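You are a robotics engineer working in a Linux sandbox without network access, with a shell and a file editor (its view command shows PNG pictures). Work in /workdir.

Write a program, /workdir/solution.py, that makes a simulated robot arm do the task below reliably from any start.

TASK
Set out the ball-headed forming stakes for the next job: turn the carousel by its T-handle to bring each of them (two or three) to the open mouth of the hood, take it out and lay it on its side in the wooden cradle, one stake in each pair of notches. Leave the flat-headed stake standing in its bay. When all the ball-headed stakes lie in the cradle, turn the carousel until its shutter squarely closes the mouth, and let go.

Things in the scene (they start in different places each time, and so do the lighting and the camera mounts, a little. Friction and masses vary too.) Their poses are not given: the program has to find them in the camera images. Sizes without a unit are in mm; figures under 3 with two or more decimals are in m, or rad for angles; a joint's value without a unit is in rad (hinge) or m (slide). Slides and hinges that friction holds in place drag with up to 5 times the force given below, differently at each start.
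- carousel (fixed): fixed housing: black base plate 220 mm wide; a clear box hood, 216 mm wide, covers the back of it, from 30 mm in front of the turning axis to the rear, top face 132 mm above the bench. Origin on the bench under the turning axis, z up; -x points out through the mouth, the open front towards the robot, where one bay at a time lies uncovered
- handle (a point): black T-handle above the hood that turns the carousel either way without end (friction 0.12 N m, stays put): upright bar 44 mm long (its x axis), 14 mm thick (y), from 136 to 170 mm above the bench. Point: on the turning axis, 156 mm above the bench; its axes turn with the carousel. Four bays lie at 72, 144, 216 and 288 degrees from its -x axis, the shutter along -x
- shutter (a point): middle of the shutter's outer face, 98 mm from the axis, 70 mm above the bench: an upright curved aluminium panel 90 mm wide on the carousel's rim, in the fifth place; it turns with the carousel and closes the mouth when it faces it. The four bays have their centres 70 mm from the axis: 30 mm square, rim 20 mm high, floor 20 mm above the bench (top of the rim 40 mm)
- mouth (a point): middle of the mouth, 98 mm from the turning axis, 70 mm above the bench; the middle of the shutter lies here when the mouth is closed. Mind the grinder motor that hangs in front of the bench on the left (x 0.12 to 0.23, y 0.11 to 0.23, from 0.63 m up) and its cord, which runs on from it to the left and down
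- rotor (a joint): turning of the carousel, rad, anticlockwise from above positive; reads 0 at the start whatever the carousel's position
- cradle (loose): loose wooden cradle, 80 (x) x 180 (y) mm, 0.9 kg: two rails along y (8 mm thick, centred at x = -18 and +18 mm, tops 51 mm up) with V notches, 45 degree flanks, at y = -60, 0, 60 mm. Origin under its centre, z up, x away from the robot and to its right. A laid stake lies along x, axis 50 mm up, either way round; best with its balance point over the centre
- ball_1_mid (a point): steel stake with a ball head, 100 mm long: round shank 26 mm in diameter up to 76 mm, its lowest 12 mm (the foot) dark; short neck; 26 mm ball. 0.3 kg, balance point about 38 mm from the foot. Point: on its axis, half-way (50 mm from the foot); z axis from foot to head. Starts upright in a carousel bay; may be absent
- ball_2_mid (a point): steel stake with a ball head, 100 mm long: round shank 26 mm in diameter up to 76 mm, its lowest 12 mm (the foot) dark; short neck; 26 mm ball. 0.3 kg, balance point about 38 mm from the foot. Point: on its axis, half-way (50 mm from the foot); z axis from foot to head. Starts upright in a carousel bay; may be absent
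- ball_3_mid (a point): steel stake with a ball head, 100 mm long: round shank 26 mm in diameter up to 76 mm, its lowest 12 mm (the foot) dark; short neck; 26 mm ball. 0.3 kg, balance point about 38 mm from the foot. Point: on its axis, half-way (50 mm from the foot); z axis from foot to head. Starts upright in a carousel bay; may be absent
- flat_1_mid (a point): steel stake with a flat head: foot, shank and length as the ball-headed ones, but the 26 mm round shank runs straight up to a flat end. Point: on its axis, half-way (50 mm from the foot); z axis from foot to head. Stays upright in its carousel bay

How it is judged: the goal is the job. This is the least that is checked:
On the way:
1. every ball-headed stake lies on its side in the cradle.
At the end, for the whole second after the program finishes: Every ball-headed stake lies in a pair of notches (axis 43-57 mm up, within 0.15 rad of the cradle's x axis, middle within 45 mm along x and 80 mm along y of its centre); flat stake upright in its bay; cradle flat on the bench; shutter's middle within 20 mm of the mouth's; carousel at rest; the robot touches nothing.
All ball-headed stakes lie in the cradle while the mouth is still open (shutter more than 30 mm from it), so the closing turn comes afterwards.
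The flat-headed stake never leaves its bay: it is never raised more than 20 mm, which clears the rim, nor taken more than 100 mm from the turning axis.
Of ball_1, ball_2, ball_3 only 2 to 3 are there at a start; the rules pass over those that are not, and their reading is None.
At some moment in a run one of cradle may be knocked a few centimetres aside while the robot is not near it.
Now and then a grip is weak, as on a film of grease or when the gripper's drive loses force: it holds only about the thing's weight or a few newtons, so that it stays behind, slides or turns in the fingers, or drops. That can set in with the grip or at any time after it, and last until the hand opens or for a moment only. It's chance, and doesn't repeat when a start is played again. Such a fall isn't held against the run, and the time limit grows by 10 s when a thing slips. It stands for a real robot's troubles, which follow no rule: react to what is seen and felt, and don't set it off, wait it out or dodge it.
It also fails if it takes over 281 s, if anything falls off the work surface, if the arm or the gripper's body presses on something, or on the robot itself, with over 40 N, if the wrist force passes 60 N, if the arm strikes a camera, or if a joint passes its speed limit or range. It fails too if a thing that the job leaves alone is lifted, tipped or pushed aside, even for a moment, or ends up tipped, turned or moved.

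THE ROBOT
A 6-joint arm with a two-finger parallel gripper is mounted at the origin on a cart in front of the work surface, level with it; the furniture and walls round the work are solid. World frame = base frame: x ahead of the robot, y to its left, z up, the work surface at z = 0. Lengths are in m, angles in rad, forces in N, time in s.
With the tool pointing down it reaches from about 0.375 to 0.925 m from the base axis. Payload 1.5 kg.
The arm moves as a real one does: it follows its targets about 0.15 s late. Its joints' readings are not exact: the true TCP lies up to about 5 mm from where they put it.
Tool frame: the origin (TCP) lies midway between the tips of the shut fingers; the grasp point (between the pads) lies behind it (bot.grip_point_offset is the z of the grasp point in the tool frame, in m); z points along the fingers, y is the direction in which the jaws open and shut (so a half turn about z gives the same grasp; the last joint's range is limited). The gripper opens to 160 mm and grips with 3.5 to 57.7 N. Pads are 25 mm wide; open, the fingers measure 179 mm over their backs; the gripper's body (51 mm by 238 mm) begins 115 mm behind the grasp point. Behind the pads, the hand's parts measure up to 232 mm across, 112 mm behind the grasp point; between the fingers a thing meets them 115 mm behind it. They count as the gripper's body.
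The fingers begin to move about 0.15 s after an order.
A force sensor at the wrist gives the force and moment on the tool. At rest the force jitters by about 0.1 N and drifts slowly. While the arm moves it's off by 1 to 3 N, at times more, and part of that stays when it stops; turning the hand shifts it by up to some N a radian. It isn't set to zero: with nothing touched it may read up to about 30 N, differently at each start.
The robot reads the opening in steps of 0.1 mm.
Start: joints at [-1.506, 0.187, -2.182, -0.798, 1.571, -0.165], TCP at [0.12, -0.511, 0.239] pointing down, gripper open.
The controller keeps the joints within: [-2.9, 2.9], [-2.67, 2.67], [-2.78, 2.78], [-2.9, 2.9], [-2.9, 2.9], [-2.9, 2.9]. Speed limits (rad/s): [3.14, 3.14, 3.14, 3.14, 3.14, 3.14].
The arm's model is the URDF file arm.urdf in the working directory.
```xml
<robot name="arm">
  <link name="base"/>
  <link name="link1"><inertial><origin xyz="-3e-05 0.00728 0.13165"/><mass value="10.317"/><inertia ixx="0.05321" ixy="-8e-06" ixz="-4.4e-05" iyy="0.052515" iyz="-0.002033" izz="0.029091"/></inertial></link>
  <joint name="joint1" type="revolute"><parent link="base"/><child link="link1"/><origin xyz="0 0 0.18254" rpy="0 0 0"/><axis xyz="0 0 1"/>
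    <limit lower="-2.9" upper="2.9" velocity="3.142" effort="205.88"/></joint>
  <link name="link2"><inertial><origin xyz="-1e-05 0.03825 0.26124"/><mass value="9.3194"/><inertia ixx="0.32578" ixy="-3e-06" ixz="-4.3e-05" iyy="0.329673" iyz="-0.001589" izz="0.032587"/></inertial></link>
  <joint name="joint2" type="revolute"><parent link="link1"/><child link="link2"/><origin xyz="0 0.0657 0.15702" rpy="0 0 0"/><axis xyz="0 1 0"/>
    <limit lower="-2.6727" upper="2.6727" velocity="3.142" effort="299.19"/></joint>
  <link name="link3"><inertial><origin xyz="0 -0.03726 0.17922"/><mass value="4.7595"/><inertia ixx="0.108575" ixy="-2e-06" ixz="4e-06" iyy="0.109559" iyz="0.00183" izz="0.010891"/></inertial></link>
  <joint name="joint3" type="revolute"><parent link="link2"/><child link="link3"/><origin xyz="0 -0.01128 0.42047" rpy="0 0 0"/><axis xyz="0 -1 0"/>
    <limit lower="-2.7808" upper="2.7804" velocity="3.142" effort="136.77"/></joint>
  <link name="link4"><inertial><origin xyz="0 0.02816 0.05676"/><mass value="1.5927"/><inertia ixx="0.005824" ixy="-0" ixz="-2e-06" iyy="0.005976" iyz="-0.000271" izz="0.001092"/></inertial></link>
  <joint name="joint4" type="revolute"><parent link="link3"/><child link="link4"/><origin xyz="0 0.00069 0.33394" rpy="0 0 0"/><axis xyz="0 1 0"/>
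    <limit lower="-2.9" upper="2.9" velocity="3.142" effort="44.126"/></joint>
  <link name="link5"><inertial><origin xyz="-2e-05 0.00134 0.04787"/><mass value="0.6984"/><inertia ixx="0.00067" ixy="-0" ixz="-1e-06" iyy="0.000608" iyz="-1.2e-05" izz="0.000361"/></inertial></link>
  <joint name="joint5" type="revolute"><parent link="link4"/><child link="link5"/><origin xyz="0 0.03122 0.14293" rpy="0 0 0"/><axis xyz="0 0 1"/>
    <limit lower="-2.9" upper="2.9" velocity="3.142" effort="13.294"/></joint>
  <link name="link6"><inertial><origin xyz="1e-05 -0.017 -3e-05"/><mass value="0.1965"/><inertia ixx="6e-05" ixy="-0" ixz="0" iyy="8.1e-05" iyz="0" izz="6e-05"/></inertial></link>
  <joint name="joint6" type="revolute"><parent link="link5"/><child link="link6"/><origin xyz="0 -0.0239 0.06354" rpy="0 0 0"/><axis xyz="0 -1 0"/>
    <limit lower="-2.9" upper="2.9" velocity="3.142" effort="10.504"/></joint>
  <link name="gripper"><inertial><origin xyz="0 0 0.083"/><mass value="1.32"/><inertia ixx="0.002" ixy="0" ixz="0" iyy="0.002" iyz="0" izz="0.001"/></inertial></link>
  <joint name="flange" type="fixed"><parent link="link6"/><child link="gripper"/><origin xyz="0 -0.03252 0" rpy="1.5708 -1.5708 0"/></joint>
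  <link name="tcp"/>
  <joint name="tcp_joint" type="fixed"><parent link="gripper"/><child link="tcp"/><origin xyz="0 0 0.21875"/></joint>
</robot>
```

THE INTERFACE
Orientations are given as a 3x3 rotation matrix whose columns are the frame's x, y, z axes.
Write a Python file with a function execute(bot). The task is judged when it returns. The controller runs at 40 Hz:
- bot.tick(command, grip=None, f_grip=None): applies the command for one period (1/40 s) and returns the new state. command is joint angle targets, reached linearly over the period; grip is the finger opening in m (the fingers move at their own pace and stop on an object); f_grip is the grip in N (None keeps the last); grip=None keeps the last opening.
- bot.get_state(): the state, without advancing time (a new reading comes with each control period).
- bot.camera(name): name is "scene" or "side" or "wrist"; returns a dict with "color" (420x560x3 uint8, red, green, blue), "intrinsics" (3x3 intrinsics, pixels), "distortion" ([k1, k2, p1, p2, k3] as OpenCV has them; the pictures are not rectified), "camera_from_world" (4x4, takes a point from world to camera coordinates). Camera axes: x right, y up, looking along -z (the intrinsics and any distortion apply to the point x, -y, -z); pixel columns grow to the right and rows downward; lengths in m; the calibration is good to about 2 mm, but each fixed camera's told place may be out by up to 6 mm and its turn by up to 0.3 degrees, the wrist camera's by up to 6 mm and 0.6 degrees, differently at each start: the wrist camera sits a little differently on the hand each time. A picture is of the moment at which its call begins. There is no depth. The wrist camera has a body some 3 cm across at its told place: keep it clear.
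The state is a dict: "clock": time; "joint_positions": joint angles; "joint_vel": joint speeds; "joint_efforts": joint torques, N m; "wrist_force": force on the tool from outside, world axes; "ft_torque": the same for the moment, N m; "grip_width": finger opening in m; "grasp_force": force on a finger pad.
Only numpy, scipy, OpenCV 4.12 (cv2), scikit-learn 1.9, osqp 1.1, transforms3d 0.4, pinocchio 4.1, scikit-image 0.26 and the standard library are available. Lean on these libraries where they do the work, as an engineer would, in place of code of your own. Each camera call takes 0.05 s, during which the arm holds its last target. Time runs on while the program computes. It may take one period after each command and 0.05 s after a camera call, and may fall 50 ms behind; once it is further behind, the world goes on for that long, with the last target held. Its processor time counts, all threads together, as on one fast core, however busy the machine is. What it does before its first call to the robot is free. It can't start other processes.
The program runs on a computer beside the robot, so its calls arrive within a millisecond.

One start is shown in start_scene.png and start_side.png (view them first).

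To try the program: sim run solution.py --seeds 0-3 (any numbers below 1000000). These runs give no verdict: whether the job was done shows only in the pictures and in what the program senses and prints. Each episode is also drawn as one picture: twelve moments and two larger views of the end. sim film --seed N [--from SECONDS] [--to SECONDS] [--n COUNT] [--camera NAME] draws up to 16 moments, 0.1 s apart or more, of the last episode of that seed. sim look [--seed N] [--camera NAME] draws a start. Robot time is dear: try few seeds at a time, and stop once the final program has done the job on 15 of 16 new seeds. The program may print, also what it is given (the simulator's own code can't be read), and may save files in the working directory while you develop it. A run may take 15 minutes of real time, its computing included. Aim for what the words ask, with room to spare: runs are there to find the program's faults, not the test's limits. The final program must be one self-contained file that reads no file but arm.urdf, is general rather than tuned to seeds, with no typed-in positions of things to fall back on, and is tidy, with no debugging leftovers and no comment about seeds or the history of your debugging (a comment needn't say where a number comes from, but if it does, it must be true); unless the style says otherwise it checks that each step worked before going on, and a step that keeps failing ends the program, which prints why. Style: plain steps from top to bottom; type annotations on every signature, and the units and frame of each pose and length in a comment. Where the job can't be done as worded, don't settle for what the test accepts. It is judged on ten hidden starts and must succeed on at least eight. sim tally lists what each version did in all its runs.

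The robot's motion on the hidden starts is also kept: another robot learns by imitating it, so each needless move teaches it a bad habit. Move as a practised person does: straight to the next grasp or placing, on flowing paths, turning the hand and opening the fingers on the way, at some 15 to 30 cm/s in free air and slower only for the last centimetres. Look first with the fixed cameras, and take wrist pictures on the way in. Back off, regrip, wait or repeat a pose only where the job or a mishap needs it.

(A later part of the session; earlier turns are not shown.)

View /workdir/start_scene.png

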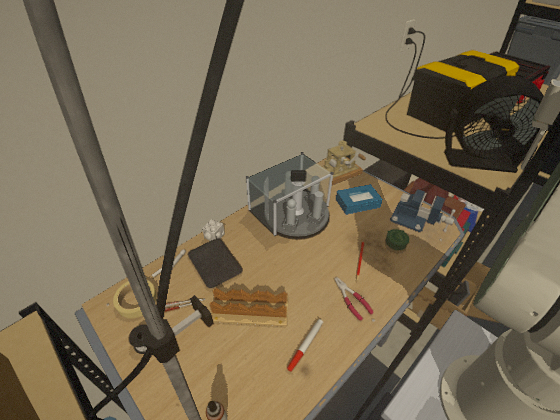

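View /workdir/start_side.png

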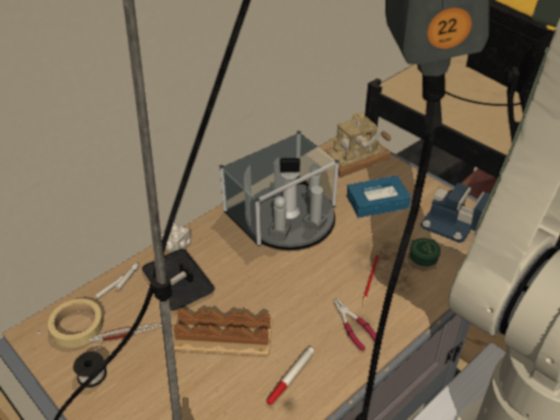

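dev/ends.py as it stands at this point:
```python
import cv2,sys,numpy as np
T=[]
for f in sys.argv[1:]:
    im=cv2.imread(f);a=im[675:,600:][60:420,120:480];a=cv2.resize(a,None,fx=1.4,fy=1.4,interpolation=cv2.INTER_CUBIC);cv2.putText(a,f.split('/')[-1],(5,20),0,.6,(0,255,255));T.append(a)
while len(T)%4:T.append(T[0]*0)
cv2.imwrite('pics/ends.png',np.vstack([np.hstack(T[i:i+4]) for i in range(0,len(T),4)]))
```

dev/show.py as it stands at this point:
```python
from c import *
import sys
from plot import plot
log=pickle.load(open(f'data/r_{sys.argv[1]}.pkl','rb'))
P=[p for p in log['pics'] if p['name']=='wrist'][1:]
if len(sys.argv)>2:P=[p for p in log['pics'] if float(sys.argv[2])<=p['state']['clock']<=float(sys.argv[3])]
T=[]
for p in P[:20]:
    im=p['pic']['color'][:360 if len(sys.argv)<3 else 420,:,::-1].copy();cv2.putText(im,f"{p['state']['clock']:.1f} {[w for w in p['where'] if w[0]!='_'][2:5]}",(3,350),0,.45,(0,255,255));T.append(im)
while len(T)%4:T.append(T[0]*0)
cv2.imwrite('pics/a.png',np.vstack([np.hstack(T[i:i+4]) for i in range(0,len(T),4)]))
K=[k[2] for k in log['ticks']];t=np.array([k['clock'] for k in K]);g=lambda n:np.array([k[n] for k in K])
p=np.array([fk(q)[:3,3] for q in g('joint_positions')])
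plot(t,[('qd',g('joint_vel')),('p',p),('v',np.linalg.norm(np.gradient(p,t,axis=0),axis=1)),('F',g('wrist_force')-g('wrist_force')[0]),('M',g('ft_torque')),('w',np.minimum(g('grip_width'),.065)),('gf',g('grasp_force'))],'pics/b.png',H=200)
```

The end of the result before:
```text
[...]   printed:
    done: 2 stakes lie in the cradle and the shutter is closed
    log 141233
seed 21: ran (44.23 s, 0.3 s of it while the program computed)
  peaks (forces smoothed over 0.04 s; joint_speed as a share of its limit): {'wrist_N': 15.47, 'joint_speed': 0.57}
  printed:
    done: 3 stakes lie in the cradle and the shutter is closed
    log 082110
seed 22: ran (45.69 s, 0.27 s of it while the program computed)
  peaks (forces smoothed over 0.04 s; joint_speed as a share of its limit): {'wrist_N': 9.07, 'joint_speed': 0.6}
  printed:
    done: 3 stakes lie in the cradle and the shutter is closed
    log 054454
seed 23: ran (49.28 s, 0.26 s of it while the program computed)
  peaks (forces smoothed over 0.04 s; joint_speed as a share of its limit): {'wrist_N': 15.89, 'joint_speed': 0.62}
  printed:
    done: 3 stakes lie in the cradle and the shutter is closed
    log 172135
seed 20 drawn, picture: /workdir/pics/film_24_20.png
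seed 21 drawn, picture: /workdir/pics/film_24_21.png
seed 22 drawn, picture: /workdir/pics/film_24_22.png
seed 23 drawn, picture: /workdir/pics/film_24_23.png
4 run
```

```bash
cd /workdir; python dev/ends.py pics/film_24_*.png; for k in 141233 082110 054454 172135; do echo == $k; grep -hE "read_heads|next_slot|set_down|fit_ball|fit_cradle|fit_held|twist|fit_laid" data/n_$k.txt | sed 's/\(fit_[a-z]* [0-9.]*\).*/\1/' | uniq | tr '\n' ';' ; echo; done; python dev/show.py 172135
```

View /workdir/pics/ends.png

View /workdir/pics/b.png

```text
== 141233
0.1 fit_cradle 0.98;2.7 read_heads [[-0.1, -0.15], [-0.22, -0.28], [-0.16, -0.17], [-0.15, -0.13]];2.8 read_heads [[0.0, -0.19], [-0.16, -0.27], [-0.0, 0.32], [0.36, -0.25]];2.8 next_slot 4 of [1, 4];3.6 read_heads [[0.2, -0.15], [-0.0, -0.0], [-0.07, 0.17], [0.35, 0.14]];6.9 twist_handle -1.76 True;7.4 next_slot 4 of [1, 4];8.9 read_heads [[0.0, -0.11], [-0.33, -0.24], [-0.06, 0.12], [0.35, -0.1]];8.9 fit_ball 0.71;12.1 fit_cradle 0.95;12.6 fit_held 0.76;12.7 fit_cradle 0.99;14.4 set_down above lowest 0.0026;14.7 fit_laid 0.99;14.7 next_slot 1 of [1];16.8 read_heads [[0.21, -0.12], [-0.23, -0.21], [0.04, 0.14], [-0.14, -0.12]];20.9 twist_handle -2.53 True;21.4 next_slot 1 of [1];22.6 read_heads [[0.32, -0.18], [-0.1, -0.17], [-0.0, 0.07], [-0.33, -0.27]];22.6 fit_ball 0.67;25.7 fit_cradle 0.97;26.2 fit_held 0.76;26.3 fit_cradle 0.96;27.9 set_down above lowest 0.0035;28.2 fit_laid 0.94;28.3 fit_laid 0.87;28.3 next_slot 0 of [];30.0 read_heads [[-0.31, -0.26], [-0.09, -0.14], [-0.14, 0.2], [-0.3, -0.27]];32.7 twist_handle 1.26 True;33.7 read_heads [[-0.0, -0.0], [-0.25, -0.25], [0.12, 0.38], [-0.0, -0.0]];
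== 082110
0.1 fit_cradle 0.95;2.9 read_heads [[-0.18, -0.26], [-0.21, -0.31], [-0.14, -0.22], [-0.13, -0.23]];2.9 read_heads [[-0.02, 0.15], [0.37, -0.0], [0.08, -0.13], [0.33, -0.15]];2.9 next_slot 2 of [2, 3, 4];3.8 read_heads [[-0.01, 0.19], [0.28, 0.03], [-0.0, -0.0], [0.32, -0.09]];6.0 twist_handle -0.11 True;6.5 next_slot 2 of [2, 3, 4];8.2 read_heads [[-0.01, 0.21], [0.41, 0.12], [0.19, -0.1], [0.0, -0.1]];8.2 fit_ball 0.76;11.2 fit_cradle 0.94;11.7 fit_held 0.83;11.7 fit_cradle 0.98;13.4 set_down above lowest 0.0028;13.7 fit_laid 0.93;13.7 next_slot 3 of [3, 4];15.3 read_heads [[-0.02, 0.15], [-0.03, -0.0], [0.19, 0.03], [0.26, -0.05]];18.0 twist_handle -1.26 True;18.5 next_slot 3 of [3, 4];19.8 read_heads [[-0.12, 0.43], [-0.15, -0.2], [0.37, -0.02], [0.2, -0.15]];19.8 fit_ball 0.73;22.8 fit_cradle 0.96;23.2 fit_held 0.83;23.3 fit_cradle 0.98;25.0 set_down above lowest 0.0027;25.4 fit_laid 0.91;25.4 fit_laid 0.85;25.4 next_slot 4 of [4];27.0 read_heads [[-0.1, 0.26], [-0.12, -0.18], [-0.25, -0.27], [0.16, 0.07]];29.7 twist_handle -1.26 True;30.2 next_slot 4 of [4];31.8 read_heads [[-0.0, 0.15], [-0.2, -0.27], [-0.15, -0.19], [0.42, 0.06]];31.8 fit_ball 0.77;34.8 fit_cradle 0.95;35.3 fit_held 0.81;35.4 fit_cradle 0.99;37.0 set_down above lowest 0.0029;37.4 fit_laid 0.77;37.4 fit_laid 0.99;37.4 fit_laid 0.87;37.4 next_slot 0 of [];39.2 read_heads [[-0.07, 0.27], [-0.22, -0.19], [-0.09, -0.15], [-0.09, -0.09]];41.9 twist_handle -1.25 True;42.9 read_heads [[0.0, 0.0], [-0.23, -0.22], [-0.27, -0.36], [-0.0, -0.0]];
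== 054454
0.1 fit_cradle 0.98;2.8 read_heads [[-0.2, -0.27], [-0.06, -0.15], [-0.2, -0.29], [-0.22, -0.25]];2.8 read_heads [[-0.1, 0.37], [0.0, -0.11], [0.35, -0.26], [0.35, -0.14]];2.8 next_slot 4 of [2, 3, 4];4.1 read_heads [[-0.12, 0.26], [0.11, -0.1], [0.38, -0.13], [0.22, -0.06]];6.3 twist_handle -0.48 True;6.8 next_slot 4 of [2, 3, 4];8.3 read_heads [[-0.0, 0.17], [0.43, -0.29], [0.14, -0.14], [0.37, -0.0]];8.3 fit_ball 0.72;11.3 fit_cradle 0.98;11.8 fit_held 0.81;11.9 fit_cradle 0.96;13.5 set_down above lowest 0.0031;13.8 fit_laid 1.00;13.8 next_slot 3 of [2, 3];15.5 read_heads [[-0.19, 0.24], [0.33, -0.33], [0.15, -0.18], [-0.23, -0.33]];18.2 twist_handle 1.25 True;18.7 next_slot 3 of [2, 3];19.9 read_heads [[-0.07, 0.36], [0.13, -0.17], [0.31, -0.09], [-0.07, -0.15]];19.9 fit_ball 0.67;22.9 fit_cradle 0.98;23.4 fit_held 0.83;23.5 fit_cradle 0.99;25.1 set_down above lowest 0.0038;25.5 fit_laid 0.99;25.5 fit_laid 0.94;25.5 next_slot 2 of [2];27.1 read_heads [[-0.11, 0.19], [0.2, -0.1], [-0.28, -0.33], [-0.14, -0.08]];29.8 twist_handle 1.27 True;30.3 next_slot 2 of [2];32.1 read_heads [[0.0, 0.05], [0.33, 0.06], [-0.04, -0.17], [-0.0, -0.15]];32.1 fit_ball 0.68;35.1 fit_cradle 0.96;35.6 fit_held 0.84;35.7 fit_cradle 0.98;37.1 set_down above lowest 0.0057;37.4 fit_laid 0.81;37.5 fit_laid 0.93;37.5 fit_laid 0.91;37.5 next_slot 0 of [];39.4 read_heads [[-0.05, 0.1], [-0.14, -0.3], [-0.13, -0.15], [-0.15, -0.23]];43.4 twist_handle 2.49 True;44.3 read_heads [[0.0, 0.0], [-0.19, -0.22], [-0.28, -0.35], [-0.0, -0.0]];
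== 172135
0.1 fit_cradle 0.99;2.8 read_heads [[-0.21, -0.1], [-0.15, -0.26], [-0.09, -0.12], [-0.07, -0.19]];2.8 read_heads [[0.13, -0.15], [0.24, -0.08], [0.35, -0.03], [-0.08, 0.37]];2.8 next_slot 1 of [1, 2, 3];4.5 read_heads [[-0.0, -0.0], [0.35, -0.05], [0.37, 0.11], [-0.08, 0.35]];6.7 twist_handle 0.52 True;7.2 next_slot 1 of [1, 2, 3];8.5 read_heads [[0.38, -0.2], [0.1, -0.15], [-0.0, -0.09], [-0.1, 0.35]];8.5 fit_ball 0.73;11.5 fit_cradle 1.00;12.0 fit_held 0.64;12.1 fit_cradle 0.94;13.8 set_down above lowest 0.0028;14.2 fit_laid 0.93;14.2 next_slot 2 of [2, 3];15.8 read_heads [[-0.18, -0.23], [0.03, 0.04], [0.0, -0.0], [-0.16, 0.14]];18.5 twist_handle -1.23 True;19.0 next_slot 2 of [2, 3];21.1 read_heads [[-0.12, -0.21], [0.42, -0.18], [0.15, -0.12], [-0.0, 0.15]];21.1 fit_ball 0.78;24.2 fit_cradle 0.99;24.7 fit_held 0.64;24.7 fit_cradle 0.98;26.2 set_down above lowest 0.0056;26.6 fit_laid 0.86;26.6 fit_laid 0.79;26.6 next_slot 3 of [3];28.1 read_heads [[-0.12, -0.11], [-0.0, -0.0], [0.05, -0.0], [-0.02, 0.34]];30.9 twist_handle -1.28 True;31.4 next_slot 3 of [3];32.7 read_heads [[-0.26, -0.3], [-0.13, -0.22], [0.38, -0.17], [-0.08, 0.12]];32.7 fit_ball 0.73;35.7 fit_cradle 1.00;36.2 fit_held 0.62;36.2 fit_cradle 0.98;37.6 set_down above lowest 0.0063;38.0 fit_laid 0.53;38.0 fit_laid 0.84;38.0 fit_laid 0.80;40.0 read_heads [[-0.05, -0.25], [-0.1, -0.13], [-0.21, -0.24], [-0.09, 0.21]];40.0 fit_ball 0.15;40.0 fit_cradle 0.80;40.0 fit_cradle 0.37;40.0 fit_laid 0.92;40.0 fit_laid 0.97;40.0 fit_laid 0.98;40.0 next_slot 0 of [];42.9 read_heads [[-0.09, -0.03], [-0.07, -0.22], [-0.18, -0.26], [-0.0, -0.0]];47.0 twist_handle -2.54 True;47.9 read_heads [[-0.0, -0.0], [-0.19, -0.23], [-0.27, -0.33], [-0.0, -0.0]];
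```

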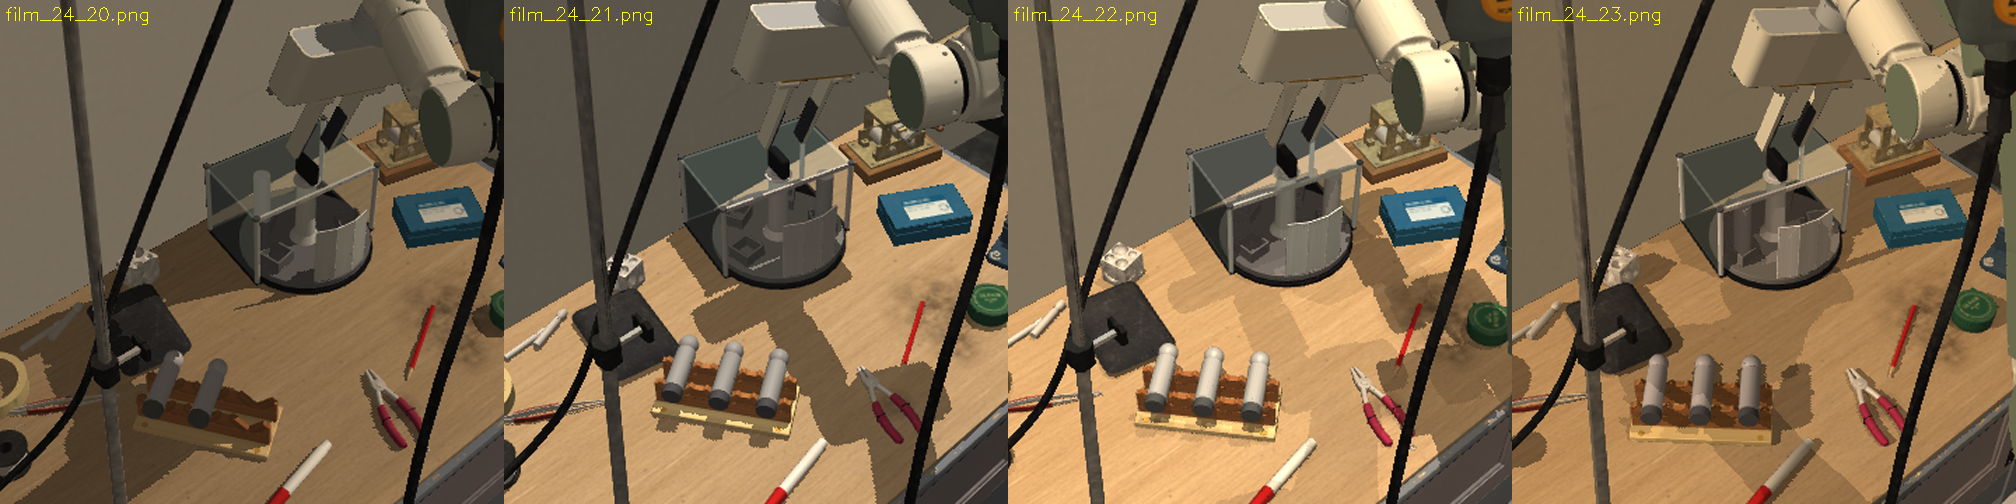

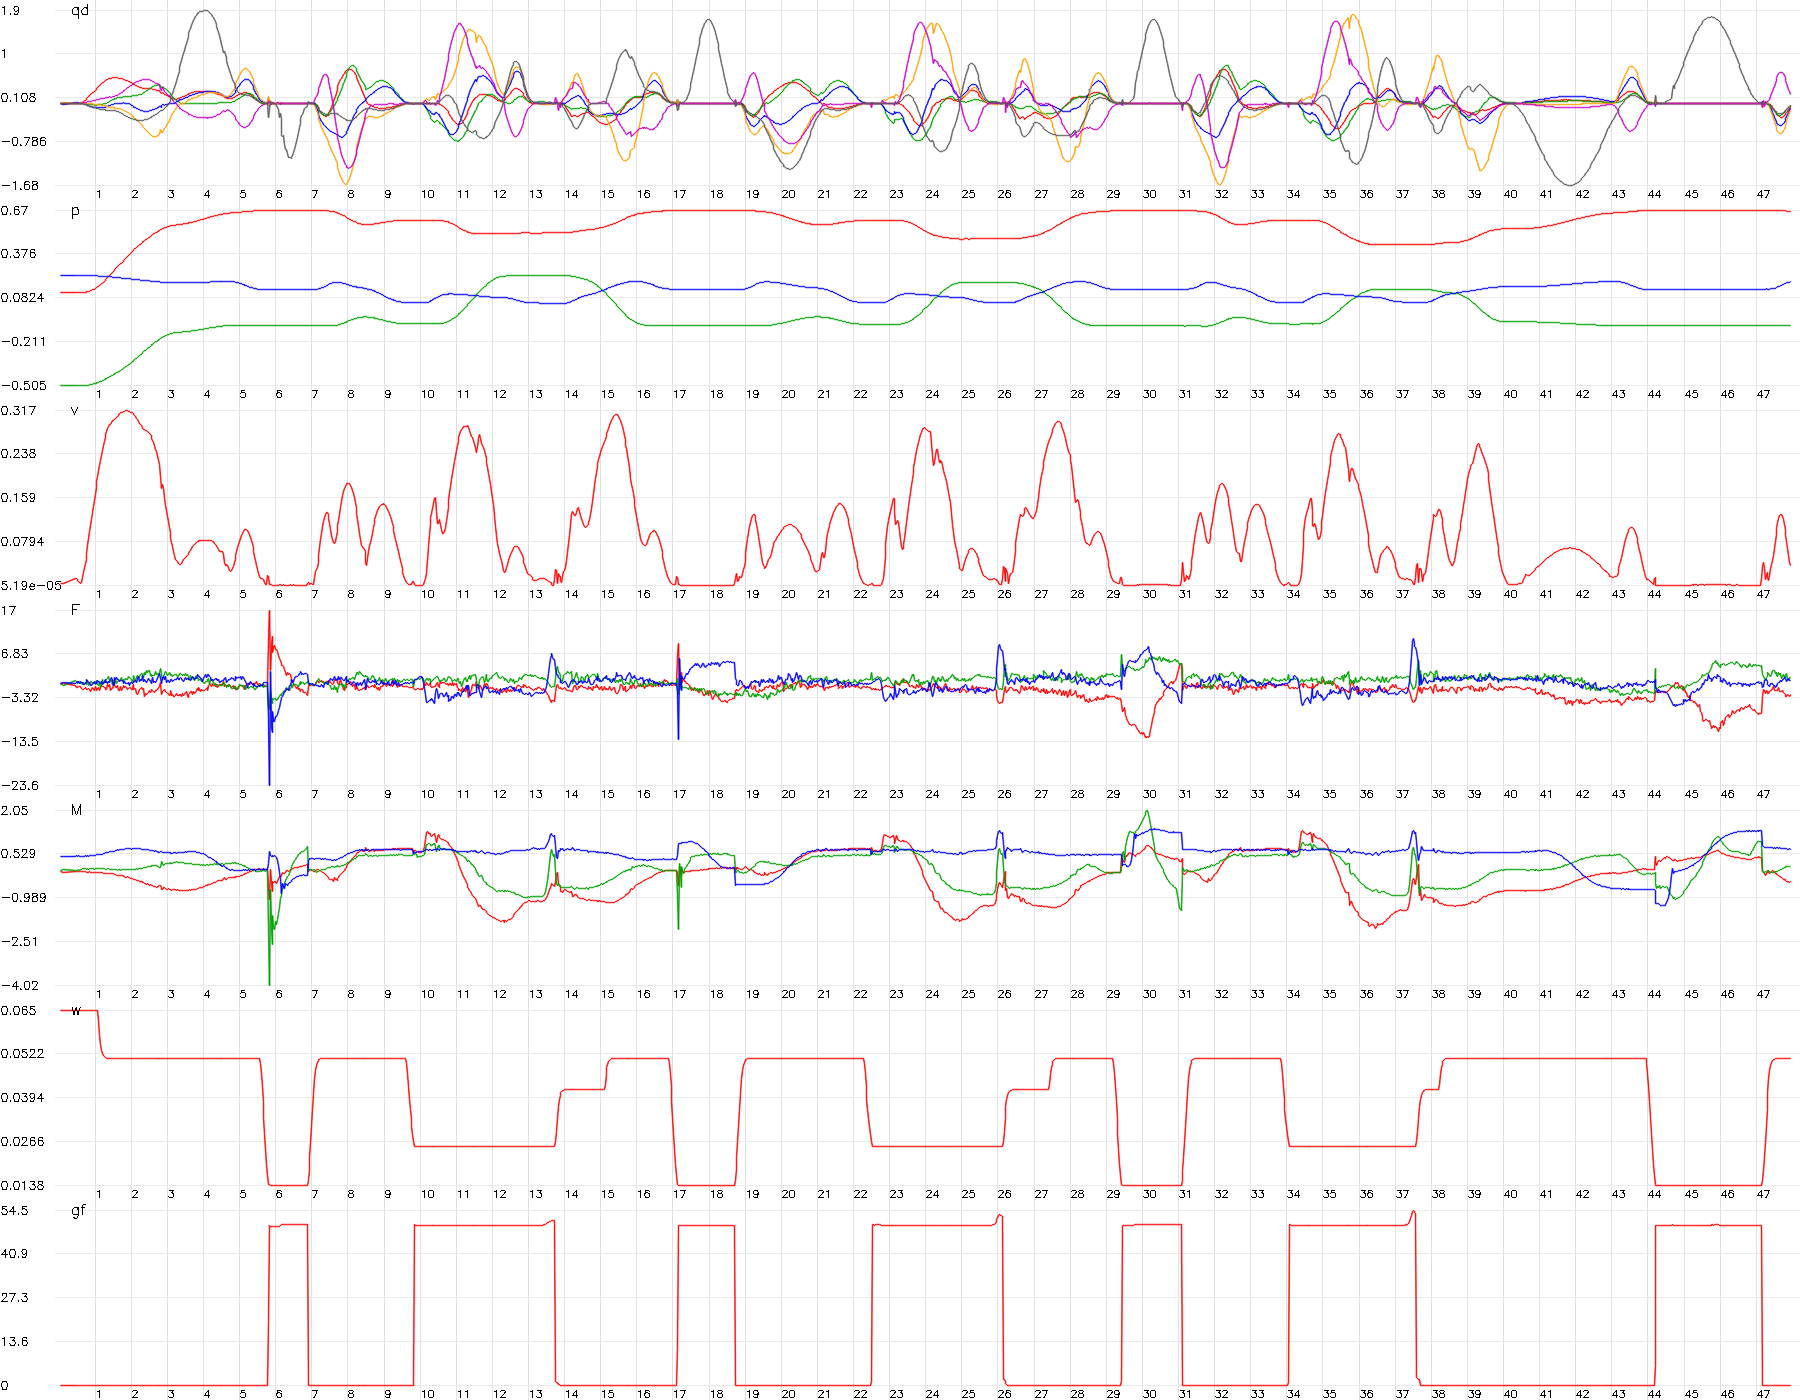

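```bash
cd /workdir && wc -l solution.py && sed -n 1,480p solution.py
```

```bash
cd /workdir && sed -n 481,1000p solution.py
```

```bash
cd /workdir && cat dev/wrap.py; cat dev/replay.py; cat dev/show.py; cat dev/ends.py; sim tally; sim --help
```

```text
1129 solution.py
"""Lay the carousel's ball-headed stakes in the cradle, then close the shutter.

The job is in execute(), at the end; the steps stand above it in the order in which they are used.

Units are m, rad, s and N. The world frame is the robot's base frame. Words used throughout:
  pose       (x, y, z, yaw, pitch, roll) of a thing's own frame, in the world frame unless noted
  transform  4x4 matrix; a_from_b takes points from frame b to frame a, "tool" is world_from_tool
  hand       (x, y, z, lean x, lean y, spin): the TCP in the world frame, the angle by which the wrist
             leans from upright towards world x and y, and the heading of the tool's x axis before leaning
  solid      corner points of a convex body, in the frame of the thing it belongs to
  slot       place on the carousel, counted anticlockwise: 0 is the shutter, 1 to 4 are the bays
"""
from __future__ import annotations

import copy
import itertools
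import time
from dataclasses import dataclass, field
from typing import Any, Callable, Iterable, Sequence

import cv2
import numpy as np
import pinocchio as pin
from scipy.optimize import least_squares
from scipy.spatial.transform import Rotation

Array = np.ndarray
Fit = tuple[float, Array]  # how well an outline matches a picture (0 to 1), and the pose at which it does
cv2.setNumThreads(1)


class Failed(Exception):
    """A step keeps failing; the message says why."""


# ------------------------------------------------------------------------------------------ geometry

def pose_of(x: float = 0, y: float = 0, z: float = 0, yaw: float = 0, pitch: float = 0, roll: float = 0) -> Array:
    return np.array([x, y, z, yaw, pitch, roll], float)


def matrix_of(pose: Array) -> Array:
    return pin.SE3(pin.rpy.rpyToMatrix(pose[5], pose[4], pose[3]), pose[:3].copy()).homogeneous


def moved(transform: Array, points: Any) -> Array:
    return np.asarray(points, float) @ transform[:3, :3].T + transform[:3, 3]


def placed(pose: Array, points: Any) -> Array:
    return moved(matrix_of(pose), points)


def tool_of(hand: Array) -> Array:
    lean = pin.exp3(np.array([-hand[4], hand[3], 0.0]))
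    return pin.SE3(lean @ pin.rpy.rpyToMatrix(np.pi, 0, hand[5]), hand[:3].copy()).homogeneous


def hand_of(tool: Array, near_spin: float = -0.2) -> Array:
    back = -tool[:3, 2]
    lean = back[:2] / np.sinc(np.arccos(np.clip(back[2], -1, 1)) / np.pi)
    x_axis = pin.exp3(np.array([lean[1], -lean[0], 0.0])) @ tool[:3, 0]
    return np.r_[tool[:3, 3], lean, near_spin + wrapped(np.arctan2(x_axis[1], x_axis[0]) - near_spin)]


def raised(hand: Array, height: float) -> Array:
    return hand + (0, 0, height, 0, 0, 0)


def wrapped(angle: Any, period: float = 2 * np.pi) -> Any:
    return (angle + period / 2) % period - period / 2


def span(reach: float, step: float) -> Array:
    """Values from -reach to reach."""
    return np.arange(-round(reach / step), round(reach / step) + 1) * step


def grid(*axes: Any) -> Array:
    """Every combination of the values given for each axis; two per axis make a box."""
    return np.stack(np.meshgrid(*axes, indexing="ij"), -1).reshape(-1, len(axes)).astype(float)


def cylinder(radius: float, heights: Sequence[float], corners: int = 24) -> Array:
    angle, z = grid(np.linspace(0, 2 * np.pi, corners, endpoint=False), heights).T
    return np.c_[radius * np.cos(angle), radius * np.sin(angle), z]


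def sphere(radius: float, centre: Sequence[float], corners: int = 24) -> Array:
    latitudes = np.linspace(-np.pi / 2, np.pi / 2, corners // 2 + 1)
    return np.vstack([cylinder(radius * np.cos(a), [radius * np.sin(a)], corners) for a in latitudes]) + centre


# -------------------------------------------------------------------------------- shapes of the things
# Lengths in m. Those that the task does not give were measured in the cameras' pictures.

# Housing frame: origin on the bench under the turning axis, z up, -x out through the mouth.
HOUSING = [grid((-0.0335, 0.1055), (-0.108, 0.108), (0.008, 0.132)),
           grid((-0.030, 0.109), (-0.109, 0.109), (0, 0.008)),
           cylinder(0.104, (0, 0.008), 48)]
FRONT_BAR = grid((-0.0325, -0.028), (-0.1, 0.1), (0.1325,))
COLLAR = cylinder(0.019, (0.133,))

# Rotor frame: as the housing frame, but turning with the carousel; -x points at the shutter.
SLOT_ANGLE = np.radians(72)
BAY_RADIUS = 0.070
HANDLE = np.vstack([sphere(0.004, corner, 8) for corner in grid((-0.018, 0.018), (-0.003, 0.003), (0.141, 0.166))])
SHUTTER = [np.array([(-r * np.cos(a), r * np.sin(a), z) for r in (0.097, 0.100) for a in panel for z in (0.02, 0.119)])
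           for panel in itertools.pairwise(np.linspace(-0.455, 0.455, 4))]

# Stake frame: origin on the axis half-way along, z from foot to head.
BALL_HEAD = sphere(0.013, (0, 0, 0.037))
BALL_SHADES = [sphere(radius, (0, 0, 0.037)) for radius in (0.007, 0.0105)]  # the ball darkens towards its rim
SHOULDER = cylinder(0.0127, (0.025,))
FLAT_HEAD = cylinder(0.0126, (0.050,))
STAKE = [cylinder(0.013, (-0.050, 0.026)), BALL_HEAD]
BALANCE_POINT = (0, 0, -0.012)

# Cradle frame: origin on the bench under its centre, z up, rails along y.
NOTCHES = (0.06, 0.0, -0.06)  # y of each pair, in the order in which they are filled
SEAT_HEIGHT = 0.050  # z of a laid stake's axis
CREST = [(-0.087, 0.046)] + [point for y in sorted(NOTCHES) for point in (  # (y, z) along the top of a rail
    (y - 0.019, 0.0497), (y, 0.0307), (y + 0.019, 0.0497), (min(y + 0.03, 0.087), 0.046))]
RAILS = [np.array([(x + side, y, z) for side in (-0.004, 0.004) for y, top in piece for z in (0.012, top)])
         for x in (-0.018, 0.018) for piece in itertools.pairwise(CREST)]
PLATE = grid((-0.040, 0.040), (-0.090, 0.090), (0, 0.012))


def pad_solids(opening: float) -> list[Array]:
    """The black pads, tool frame."""
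    return [grid((-0.0107, 0.0107), side * (opening / 2 + np.array([-0.0005, 0.003])), (-0.004, -0.068))
            for side in (-1, 1)]


def hand_solids(opening: float) -> list[Array]:
    """The fingers and the gripper's body with a little to spare, tool frame."""
    half = opening / 2
    fingers = [np.vstack([grid((-0.012, 0.012), (side * half, side * (half + 0.012)), (-0.001,)),
                          grid((-0.015, 0.015), (side * half, side * (half + 0.022)), (-0.12,))]) for side in (-1, 1)]
    return fingers + [grid((-0.022, 0.022), (-0.119, 0.119), (-0.122, -0.16))]


# --------------------------------------------------------------------------- matching outlines to pictures

BRIGHTNESS, REDNESS = 0, 1  # a view's channels; redness, the ratio of red to green, ignores shadows
ANY_EDGE = -1  # in place of a channel: an edge in either channel, either way round


class View:
    """A picture and its camera. `pace` is called often during long work, so that the arm keeps moving."""

    def __init__(self, picture: dict[str, Any], camera_from_world: Array, pace: Callable[[], None]) -> None:
        self.intrinsics = np.asarray(picture["intrinsics"], float)
        self.distortion = np.asarray(picture["distortion"], float)
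        self.camera_from_world = camera_from_world
        self.pace = pace
        smooth = cv2.GaussianBlur(picture["color"].astype(np.float32), (5, 5), 0.8)
        red, green, blue = cv2.split(cv2.log(smooth + 15))
        channels = [(red + green + blue) / 3, 1.5 * (red - green)]
        slopes = [[cv2.Sobel(channel, -1, dx, 1 - dx, scale=0.25) for dx in (1, 0)] for channel in channels]
        sizes = [cv2.magnitude(*slope) for slope in slopes]
        by_redness = sizes[REDNESS] > sizes[BRIGHTNESS] + 0.04
        peak = np.maximum(cv2.dilate(np.where(by_redness, sizes[REDNESS], sizes[BRIGHTNESS]), np.ones((5, 5))), 0.025)
        # Planes 2 and 3 hold the edges' direction, of length 1 on an edge's crest, however faint the edge.
        self.planes = cv2.merge(channels + [np.where(by_redness, r, b) / peak for b, r in zip(*slopes)])

    def project(self, points: Array) -> Array:
        """Pixels of world points."""
        local = moved(self.camera_from_world, points)
        flat = local[..., :2] * (1, -1) / np.maximum(-local[..., 2:], 0.02)
        squared = np.minimum(flat[..., :1] ** 2 + flat[..., 1:] ** 2, 2.0)
        return flat * (1 + self.distortion[0] * squared) * np.diag(self.intrinsics)[:2] + self.intrinsics[:2, 2]

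    def on_level(self, pixels: Array, z: float) -> Array:
        """World points at height z that are seen at the pixels."""
        flat = cv2.undistortPoints(np.asarray(pixels, float).reshape(-1, 1, 2), self.intrinsics, self.distortion)[:, 0]
        rays = np.c_[flat * (1, -1), -np.ones(len(flat))] @ self.camera_from_world[:3, :3]
        eye = np.linalg.inv(self.camera_from_world)[:3, 3]
        return eye + rays * (z - eye[2]) / rays[:, 2:]

    def sample(self, pixels: Array) -> Array:
        """The planes at a 2-D array of pixels; NaN where hidden or outside the picture."""
        return cv2.remap(self.planes, pixels.astype(np.float32), None, cv2.INTER_LINEAR, borderValue=(np.nan,) * 4)

    def cover(self, solids: Sequence[Array]) -> Array:
        """Mask of the pixels that solids (world frame) cover."""
        mask = np.zeros(self.planes.shape[:2], np.uint8)
        for solid in solids:
            cv2.fillConvexPoly(mask, cv2.convexHull(np.round(self.project(solid) * 16).astype(np.int32)), 1, shift=4)
        return mask

    def without(self, solids: Sequence[Array]) -> View:
        """This view with what the solids (world frame) hide left out."""
        view = copy.copy(self)
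        view.planes = self.planes.copy()
        view.planes[cv2.dilate(self.cover(solids), np.ones((3, 3))) > 0] = np.nan
        return view

    def in_frame(self, world_from_frame: Array) -> View:
        """This view with another frame in the world's place."""
        view = copy.copy(self)
        view.camera_from_world = self.camera_from_world @ world_from_frame
        return view


@dataclass
class Outline:
    points: Array  # on the silhouette, in the thing's frame
    normals: Array  # in the picture, outwards, of unit length
    channels: Array
    steps: Array  # by how much the channel is higher one pixel inside than one pixel outside, at a plain edge

    def __add__(self, other: Outline) -> Outline:
        return Outline(*map(np.concatenate, zip(vars(self).values(), vars(other).values())))

    def __getitem__(self, chosen: Array) -> Outline:
        return Outline(*(values[chosen] for values in vars(self).values()))


def outline(view: View, pose: Array, solids: Sequence[Array], channel: int, step: float = 1, gap: float = 3) -> Outline:
    """The solids' joint silhouette at a pose, with a point every `gap` pixels."""
    view.pace()
    transform = matrix_of(pose)
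    in_world = [moved(transform, solid) for solid in solids]
    points, normals = [], []
    for solid, there in zip(solids, in_world):
        pixels = view.project(there)
        hull = cv2.convexHull(pixels.astype(np.float32), returnPoints=False)[:, 0]
        following = np.roll(hull, -1)
        sides = pixels[following] - pixels[hull]
        lengths = np.hypot(*sides.T) + 1e-9
        ends = np.cumsum(lengths)
        along = np.arange(0, ends[-1], gap)
        k = np.searchsorted(ends, along)
        share = ((ends[k] - along) / lengths[k])[:, None]
        points.append(solid[hull[k]] * share + solid[following[k]] * (1 - share))
        normals.append(sides[k, ::-1] * (1, -1) / lengths[k, None])
    count = sum(map(len, points))
    edges = Outline(np.vstack(points), np.vstack(normals), np.full(count, channel), np.full(count, step))
    if len(solids) == 1:
        return edges
    outside = (view.project(moved(transform, edges.points)) + 2 * edges.normals).astype(np.float32)
    return edges[cv2.remap(view.cover(in_world), outside[None], None, cv2.INTER_NEAREST)[0] == 0]


def strengths(view: View, edges: Outline, pixels: Array) -> Array:
    """How strongly each edge shows at pixels of shape (tries, points, 2); 1 is plain, NaN is hidden."""
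    view.pace()
    rise = view.sample(pixels - edges.normals) - view.sample(pixels + edges.normals)
    result = np.where(edges.channels == BRIGHTNESS, rise[..., BRIGHTNESS], rise[..., REDNESS]) / edges.steps
    if np.any(edges.channels == ANY_EDGE):
        here, (nx, ny) = view.sample(pixels), edges.normals.T
        crest = np.abs(here[..., 2] * nx + here[..., 3] * ny) - np.abs(here[..., 2] * ny - here[..., 3] * nx)
        result = np.where(edges.channels == ANY_EDGE, crest, result)
    return result


def best(fits: Iterable[Fit]) -> Fit:
    return max(fits, key=lambda fit: fit[0], default=(0.0, pose_of()))


def best_of(view: View, edges: Outline, poses: Array) -> Fit:
    """The one of the poses that matches best. A pose at which little of the outline is seen counts for less."""
    fits = []
    for batch in np.array_split(poses, 1 + len(poses) * len(edges.points) // 50000):
        turns = Rotation.from_euler("ZYX", batch[:, 3:]).as_matrix()
        pixels = view.project(edges.points @ turns.transpose(0, 2, 1) + batch[:, None, :3])
        values = np.clip(strengths(view, edges, pixels), -0.3, 1)
        match = np.nansum(values, 1) / np.maximum(np.isfinite(values).sum(1), 0.2 * len(edges.points))
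        fits.append((float(match.max()), batch[match.argmax()]))
    return best(fits)


def around(pose: Array, shift: float, step: float, turns: Any = (0,)) -> Array:
    """Poses shifted over the bench and turned about the vertical."""
    return pose + grid(span(shift, step), span(shift, step), [0], turns, [0], [0])


def refine(view: View, edges: Outline, pose: Array, spread: Sequence[float], reaches: Sequence[float] = (4, 2)) -> Fit:
    """Pull the outline onto the edges within `reaches` pixels; `spread` is how far off each part of pose may be."""
    axes = np.diag(spread)[np.asarray(spread) > 0]
    change = np.zeros(len(axes))

    def misfit(trial: Array, found: Array, weights: Array) -> Array:
        miss = view.project(placed(pose + trial @ axes, edges.points)) - found
        return np.r_[weights * (miss * edges.normals).sum(1), trial]

    for reach in reaches:
        offsets = span(reach, 0.25)
        pixels = view.project(placed(pose + change @ axes, edges.points))
        profiles = strengths(view, edges, pixels + offsets[:, None, None] * edges.normals)
        profiles = cv2.GaussianBlur(profiles, (1, 5), 0)
        found = pixels + offsets[profiles.argmax(0), None] * edges.normals
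        weights = np.clip(np.nan_to_num(profiles.max(0)), 0, 1)
        change = least_squares(misfit, change, args=(found, weights), loss="soft_l1", f_scale=0.5, max_nfev=6).x
    return best_of(view, edges, (pose + change @ axes)[None])


def blobs(mask: Array, least: int, most: int) -> list[Array]:
    """The pixels of each patch of the mask that has between `least` and `most` of them."""
    count, labels, stats, _ = cv2.connectedComponentsWithStats(mask.astype(np.uint8))
    return [np.argwhere(labels == k)[:, ::-1] for k in range(1, count) if least <= stats[k, cv2.CC_STAT_AREA] <= most]


# ------------------------------------------------------------------------------------ finding the things

def fit_wrist_mount(view: View, opening: float) -> Fit:
    """The true camera_from_tool of the wrist camera, from the pads in a view that has the tool frame for its world."""
    eye = np.linalg.inv(view.camera_from_world)[:3, 3]
    pads = outline(view, pose_of(*eye), [pad - eye for pad in pad_solids(opening)], BRIGHTNESS, -0.25)
    shifts = grid(span(0.009, 0.001), span(0.009, 0.001), span(0.009, 0.003), [0], [0], [0])
    _, pose = best_of(view, pads, pose_of(*eye) + shifts)
    match, pose = refine(view, pads, pose, (0.004, 0.004, 0.004, 0.005, 0.005, 0.005), (3, 2))
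    return match, view.camera_from_world @ matrix_of(pose) @ matrix_of(pose_of(*-eye))


def in_reach(point: Array) -> bool:
    return bool(point[0] > 0.25 and 0.3 < np.hypot(point[0], point[1]) < 0.9)


def fit_housing(view: View, pose: Array, shift: float, turn: float, height: float) -> Fit:
    """The housing, if it is within `shift`, `turn` and about `height` of pose."""
    def edges(gap: float) -> Outline:
        return (outline(view, pose, HOUSING, REDNESS, -0.1, gap)
                + outline(view, pose, [FRONT_BAR], BRIGHTNESS, 0.1, gap))

    _, pose = best_of(view, edges(12), around(pose, shift, 0.003, span(turn, 0.04)))
    return refine(view, edges(5), pose, (0.01, 0.01, height, 0.1, 0, 0))


def find_housing(view: View) -> Fit:
    """Try the housing under every dark spot of the handle's size, its mouth roughly towards the robot."""
    dark = cv2.morphologyEx(view.planes[..., BRIGHTNESS].copy(), cv2.MORPH_BLACKHAT, np.ones((21, 21)))
    spots = [view.on_level(pixels.mean(0), 0.156)[0] for pixels in blobs(dark > 0.55, 40, 500)]
    return best(fit_housing(view, pose_of(x, y, 0, np.arctan2(y, x)), 0.006, 0.5, 0)
                for x, y, _ in filter(in_reach, spots))


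def fit_handle(view: View, housing: Array) -> Fit:
    """The rotor's pose by its handle, which leaves a half turn open."""
    poses = [pose_of(*housing[:3], yaw) for yaw in np.arange(0, np.pi, np.pi / 24)]
    _, pose = best(best_of(view, outline(view, pose, [HANDLE], BRIGHTNESS, -0.5), pose[None]) for pose in poses)
    match, pose = refine(view, outline(view, pose, [HANDLE], BRIGHTNESS, -0.1), pose, (0.001, 0.001, 0, 0.1, 0, 0))
    return match, pose_of(*housing[:3], pose[3])


def fit_shutter(view: View, rotor: Array) -> Fit:
    """The rotor's pose by its shutter, whose lower part is mostly hidden."""
    upper = [np.maximum(panel, (-1, -1, 0.08)) for panel in SHUTTER]
    edges = outline(view, rotor, upper, ANY_EDGE)
    poses = rotor + grid([0], [0], span(0.001, 0.001), span(0.06, 0.006), [0], [0])
    return best_of(view, edges[edges.points[:, 2] > 0.081], poses)


def bay_pose(rotor: Array, slot: int) -> Array:
    """Pose of a stake that stands in the middle of a bay."""
    angle = rotor[3] + slot * SLOT_ANGLE
    return pose_of(*(rotor[:3] + (-BAY_RADIUS * np.cos(angle), -BAY_RADIUS * np.sin(angle), 0.070)))


def ball_outline(view: View, stake: Array, gap: float = 2) -> Outline:
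    edges = outline(view, stake, [BALL_HEAD, SHOULDER], ANY_EDGE, gap=gap)
    return sum((outline(view, stake, [shade], BRIGHTNESS, 0.02, 1.5 * gap) for shade in BALL_SHADES), edges)


def flat_outline(view: View, stake: Array) -> Outline:
    return outline(view, stake, [FLAT_HEAD], ANY_EDGE, gap=1.5)


def read_heads(view: View, housing: Array, rotor: Array) -> Array:
    """Signs of (ball, flat) in each slot: above 0 speaks for that head, below 0 against it, 0 where it is hidden."""
    view = view.without([placed(rotor, HANDLE), placed(housing, FRONT_BAR), placed(housing, COLLAR)])
    signs = np.zeros((5, 2))
    for slot, (kind, head) in itertools.product(range(1, 5), enumerate((ball_outline, flat_outline))):
        pose = bay_pose(rotor, slot)
        edges = head(view, pose)
        seen = np.isfinite(view.sample(view.project(placed(pose, edges.points))[None])[..., 0]).mean()
        match, _ = best_of(view, edges, around(pose, 0.0021, 0.0007))
        signs[slot, kind] = max(0, 1.5 * seen - 0.5) * (match - 0.35)
    return signs


def fit_ball(view: View, stake: Array) -> Fit:
    """An upright stake by its ball, if it is within 3 mm of pose `stake`."""
    return best_of(view, ball_outline(view, stake), around(stake, 0.003, 0.0005))


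def fit_cradle(view: View, pose: Array, shift: float, turn: float, height: float) -> Fit:
    """The cradle, if it is within `shift`, `turn` and about `height` of pose."""
    edges = outline(view, pose, RAILS, REDNESS, 0.2, 6)
    _, pose = best_of(view, edges, around(pose, shift, 0.003, span(turn, 0.04)))
    return refine(view, outline(view, pose, RAILS, REDNESS, 0.1), pose, (0.01, 0.01, height, 0.1, 0, 0), (5, 2))


def find_cradle(view: View) -> Fit:
    """Search a map of the bench for a reddish bar of the rails' size."""
    cell = 0.005
    x, y = np.meshgrid(np.arange(0.25, 0.85, cell), np.arange(-0.5, 0.5, cell), indexing="ij")
    red = view.sample(view.project(np.dstack([x, y, np.full_like(x, 0.03)])))[..., REDNESS]
    red = np.nan_to_num(np.clip(red - np.nanpercentile(red, 70), 0, 0.25))
    u, v = np.mgrid[-22:23, -22:23] * cell
    guesses = []
    for yaw in np.arange(-np.pi / 2, np.pi / 2, np.pi / 20):
        across, along = np.abs(u * np.cos(yaw) + v * np.sin(yaw)), np.abs(v * np.cos(yaw) - u * np.sin(yaw))
        bar = (across < 0.035) & (along < 0.085)
        border = (across < 0.06) & (along < 0.105) & ~bar
        match = cv2.filter2D(red, -1, bar / bar.sum() - border / border.sum())
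        guesses.append((match.max(), pose_of(x.flat[match.argmax()], y.flat[match.argmax()], 0, yaw)))
        view.pace()
    return fit_cradle(view, best(guesses)[1], 0.018, 0.16, 0)


def seat_pose(cradle: Array, notch: float, x: float = 0, way: int = 1) -> Array:
    """Pose of a stake in a pair of notches, its middle at cradle x, its head towards way * x."""
    return pose_of(*placed(cradle, (x, notch, SEAT_HEIGHT)), cradle[3], way * np.pi / 2)


def fit_laid(view: View, cradle: Array, notch: float) -> Fit:
    """A stake in a pair of notches, either way round, with its balance point between the rails."""
    fits = []
    for way in (1, -1):
        poses = np.array([seat_pose(cradle, notch + y, x + way * 0.012, way)
                          for x, y in grid(span(0.02, 0.002), span(0.003, 0.0015))])
        fits.append(best_of(view, outline(view, poses[len(poses) // 2], STAKE, REDNESS, -0.1, 4), poses))
    return best(fits)


def fit_held(view: View, held: Array) -> Fit:
    """The stake between the pads, expected at `held`; the poses and the view are in the tool frame."""
    def tried(turn: float, along: float, across: float) -> Fit:
        pose = held + (0, 0, 0, 0, turn, 0)
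        shifts = grid(span(across, 0.002), [0], span(along, 0.002)) @ matrix_of(pose)[:3, :3].T
        edges = outline(view, pose, STAKE, REDNESS, -0.1, 5) + ball_outline(view, pose, 7)
        return best_of(view, edges, pose + np.c_[shifts, np.zeros_like(shifts)])

    as_taken = tried(0, 0.002, 0.002)[0]
    if as_taken < 0.58:
        match, pose = best(tried(turn, 0.04, 0.014) for turn in span(1.6, 0.1))
        if match > as_taken + 0.12:
            return match, pose
    return as_taken, held


def fit_loose(view: View, pose: Array, shift: float, turn: float) -> Fit:
    """A stake that lies or stands within `shift` and `turn` of pose, on any background."""
    def edges(at: Array) -> Outline:
        return outline(view, at, STAKE, REDNESS, -0.1) + outline(view, at, STAKE, ANY_EDGE) + ball_outline(view, at, 4)

    turned = [pose + (0, 0, 0, yaw, 0, 0) for yaw in span(turn if pose[4] else 0, 0.1)]
    _, pose = best(best_of(view, edges(at), around(at, shift, 0.002)) for at in turned)
    return refine(view, edges(pose), pose, (0.005, 0.005, 0, 0.1 if pose[4] else 0, 0, 0), (3, 1.5))


def find_loose(view: View, before: View) -> Fit:
    """A stake that lies or stands on the bench or the cradle, where the view has changed since `before`."""
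    change = np.nan_to_num(view.planes - before.planes)
    new = (change[..., REDNESS] < -0.1) | (change[..., BRIGHTNESS] > 0.4)
    fits = []
    for pixels in blobs(cv2.morphologyEx(new.astype(np.uint8), cv2.MORPH_OPEN, np.ones((5, 5))), 120, 2500):
        points = view.on_level(pixels, 0.013)
        if in_reach(points.mean(0)):
            axis = cv2.fitLine(points[:, :2].astype(np.float32), cv2.DIST_L2, 0, 0.01, 0.01)[:2, 0]
            yaw = np.arctan2(axis[1], axis[0])
            guesses = [pose_of(*points.mean(0), yaw + way, np.pi / 2) for way in (0, np.pi)]
            guesses.append(pose_of(*view.on_level(pixels.mean(0), 0.05)[0]))
            fits += [fit_loose(view, guess, 0.016, 0.2) for guess in guesses]
    return best(fits)


# --------------------------------------------------------------------------------------------- the arm

PERIOD = 0.025
JOINT_LIMITS = np.array([2.9, 2.67, 2.78, 2.9, 2.9, 2.9]) - 0.02
JOINT_SPEED = 1.9  # rad/s; a stroke is slowed where a joint would go faster
GRIP_FORCE = 50.0
DUCKS = [np.array([0, 0, 0, -np.cos(a), -np.sin(a), 0]) for a in (0.3, 0.9, 1.5)]  # leans away from the grinder


def elbow_room(joints: Array) -> float:
    """By how much joint 2 (rad) keeps the upper arm in front of the grinder motor.
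```

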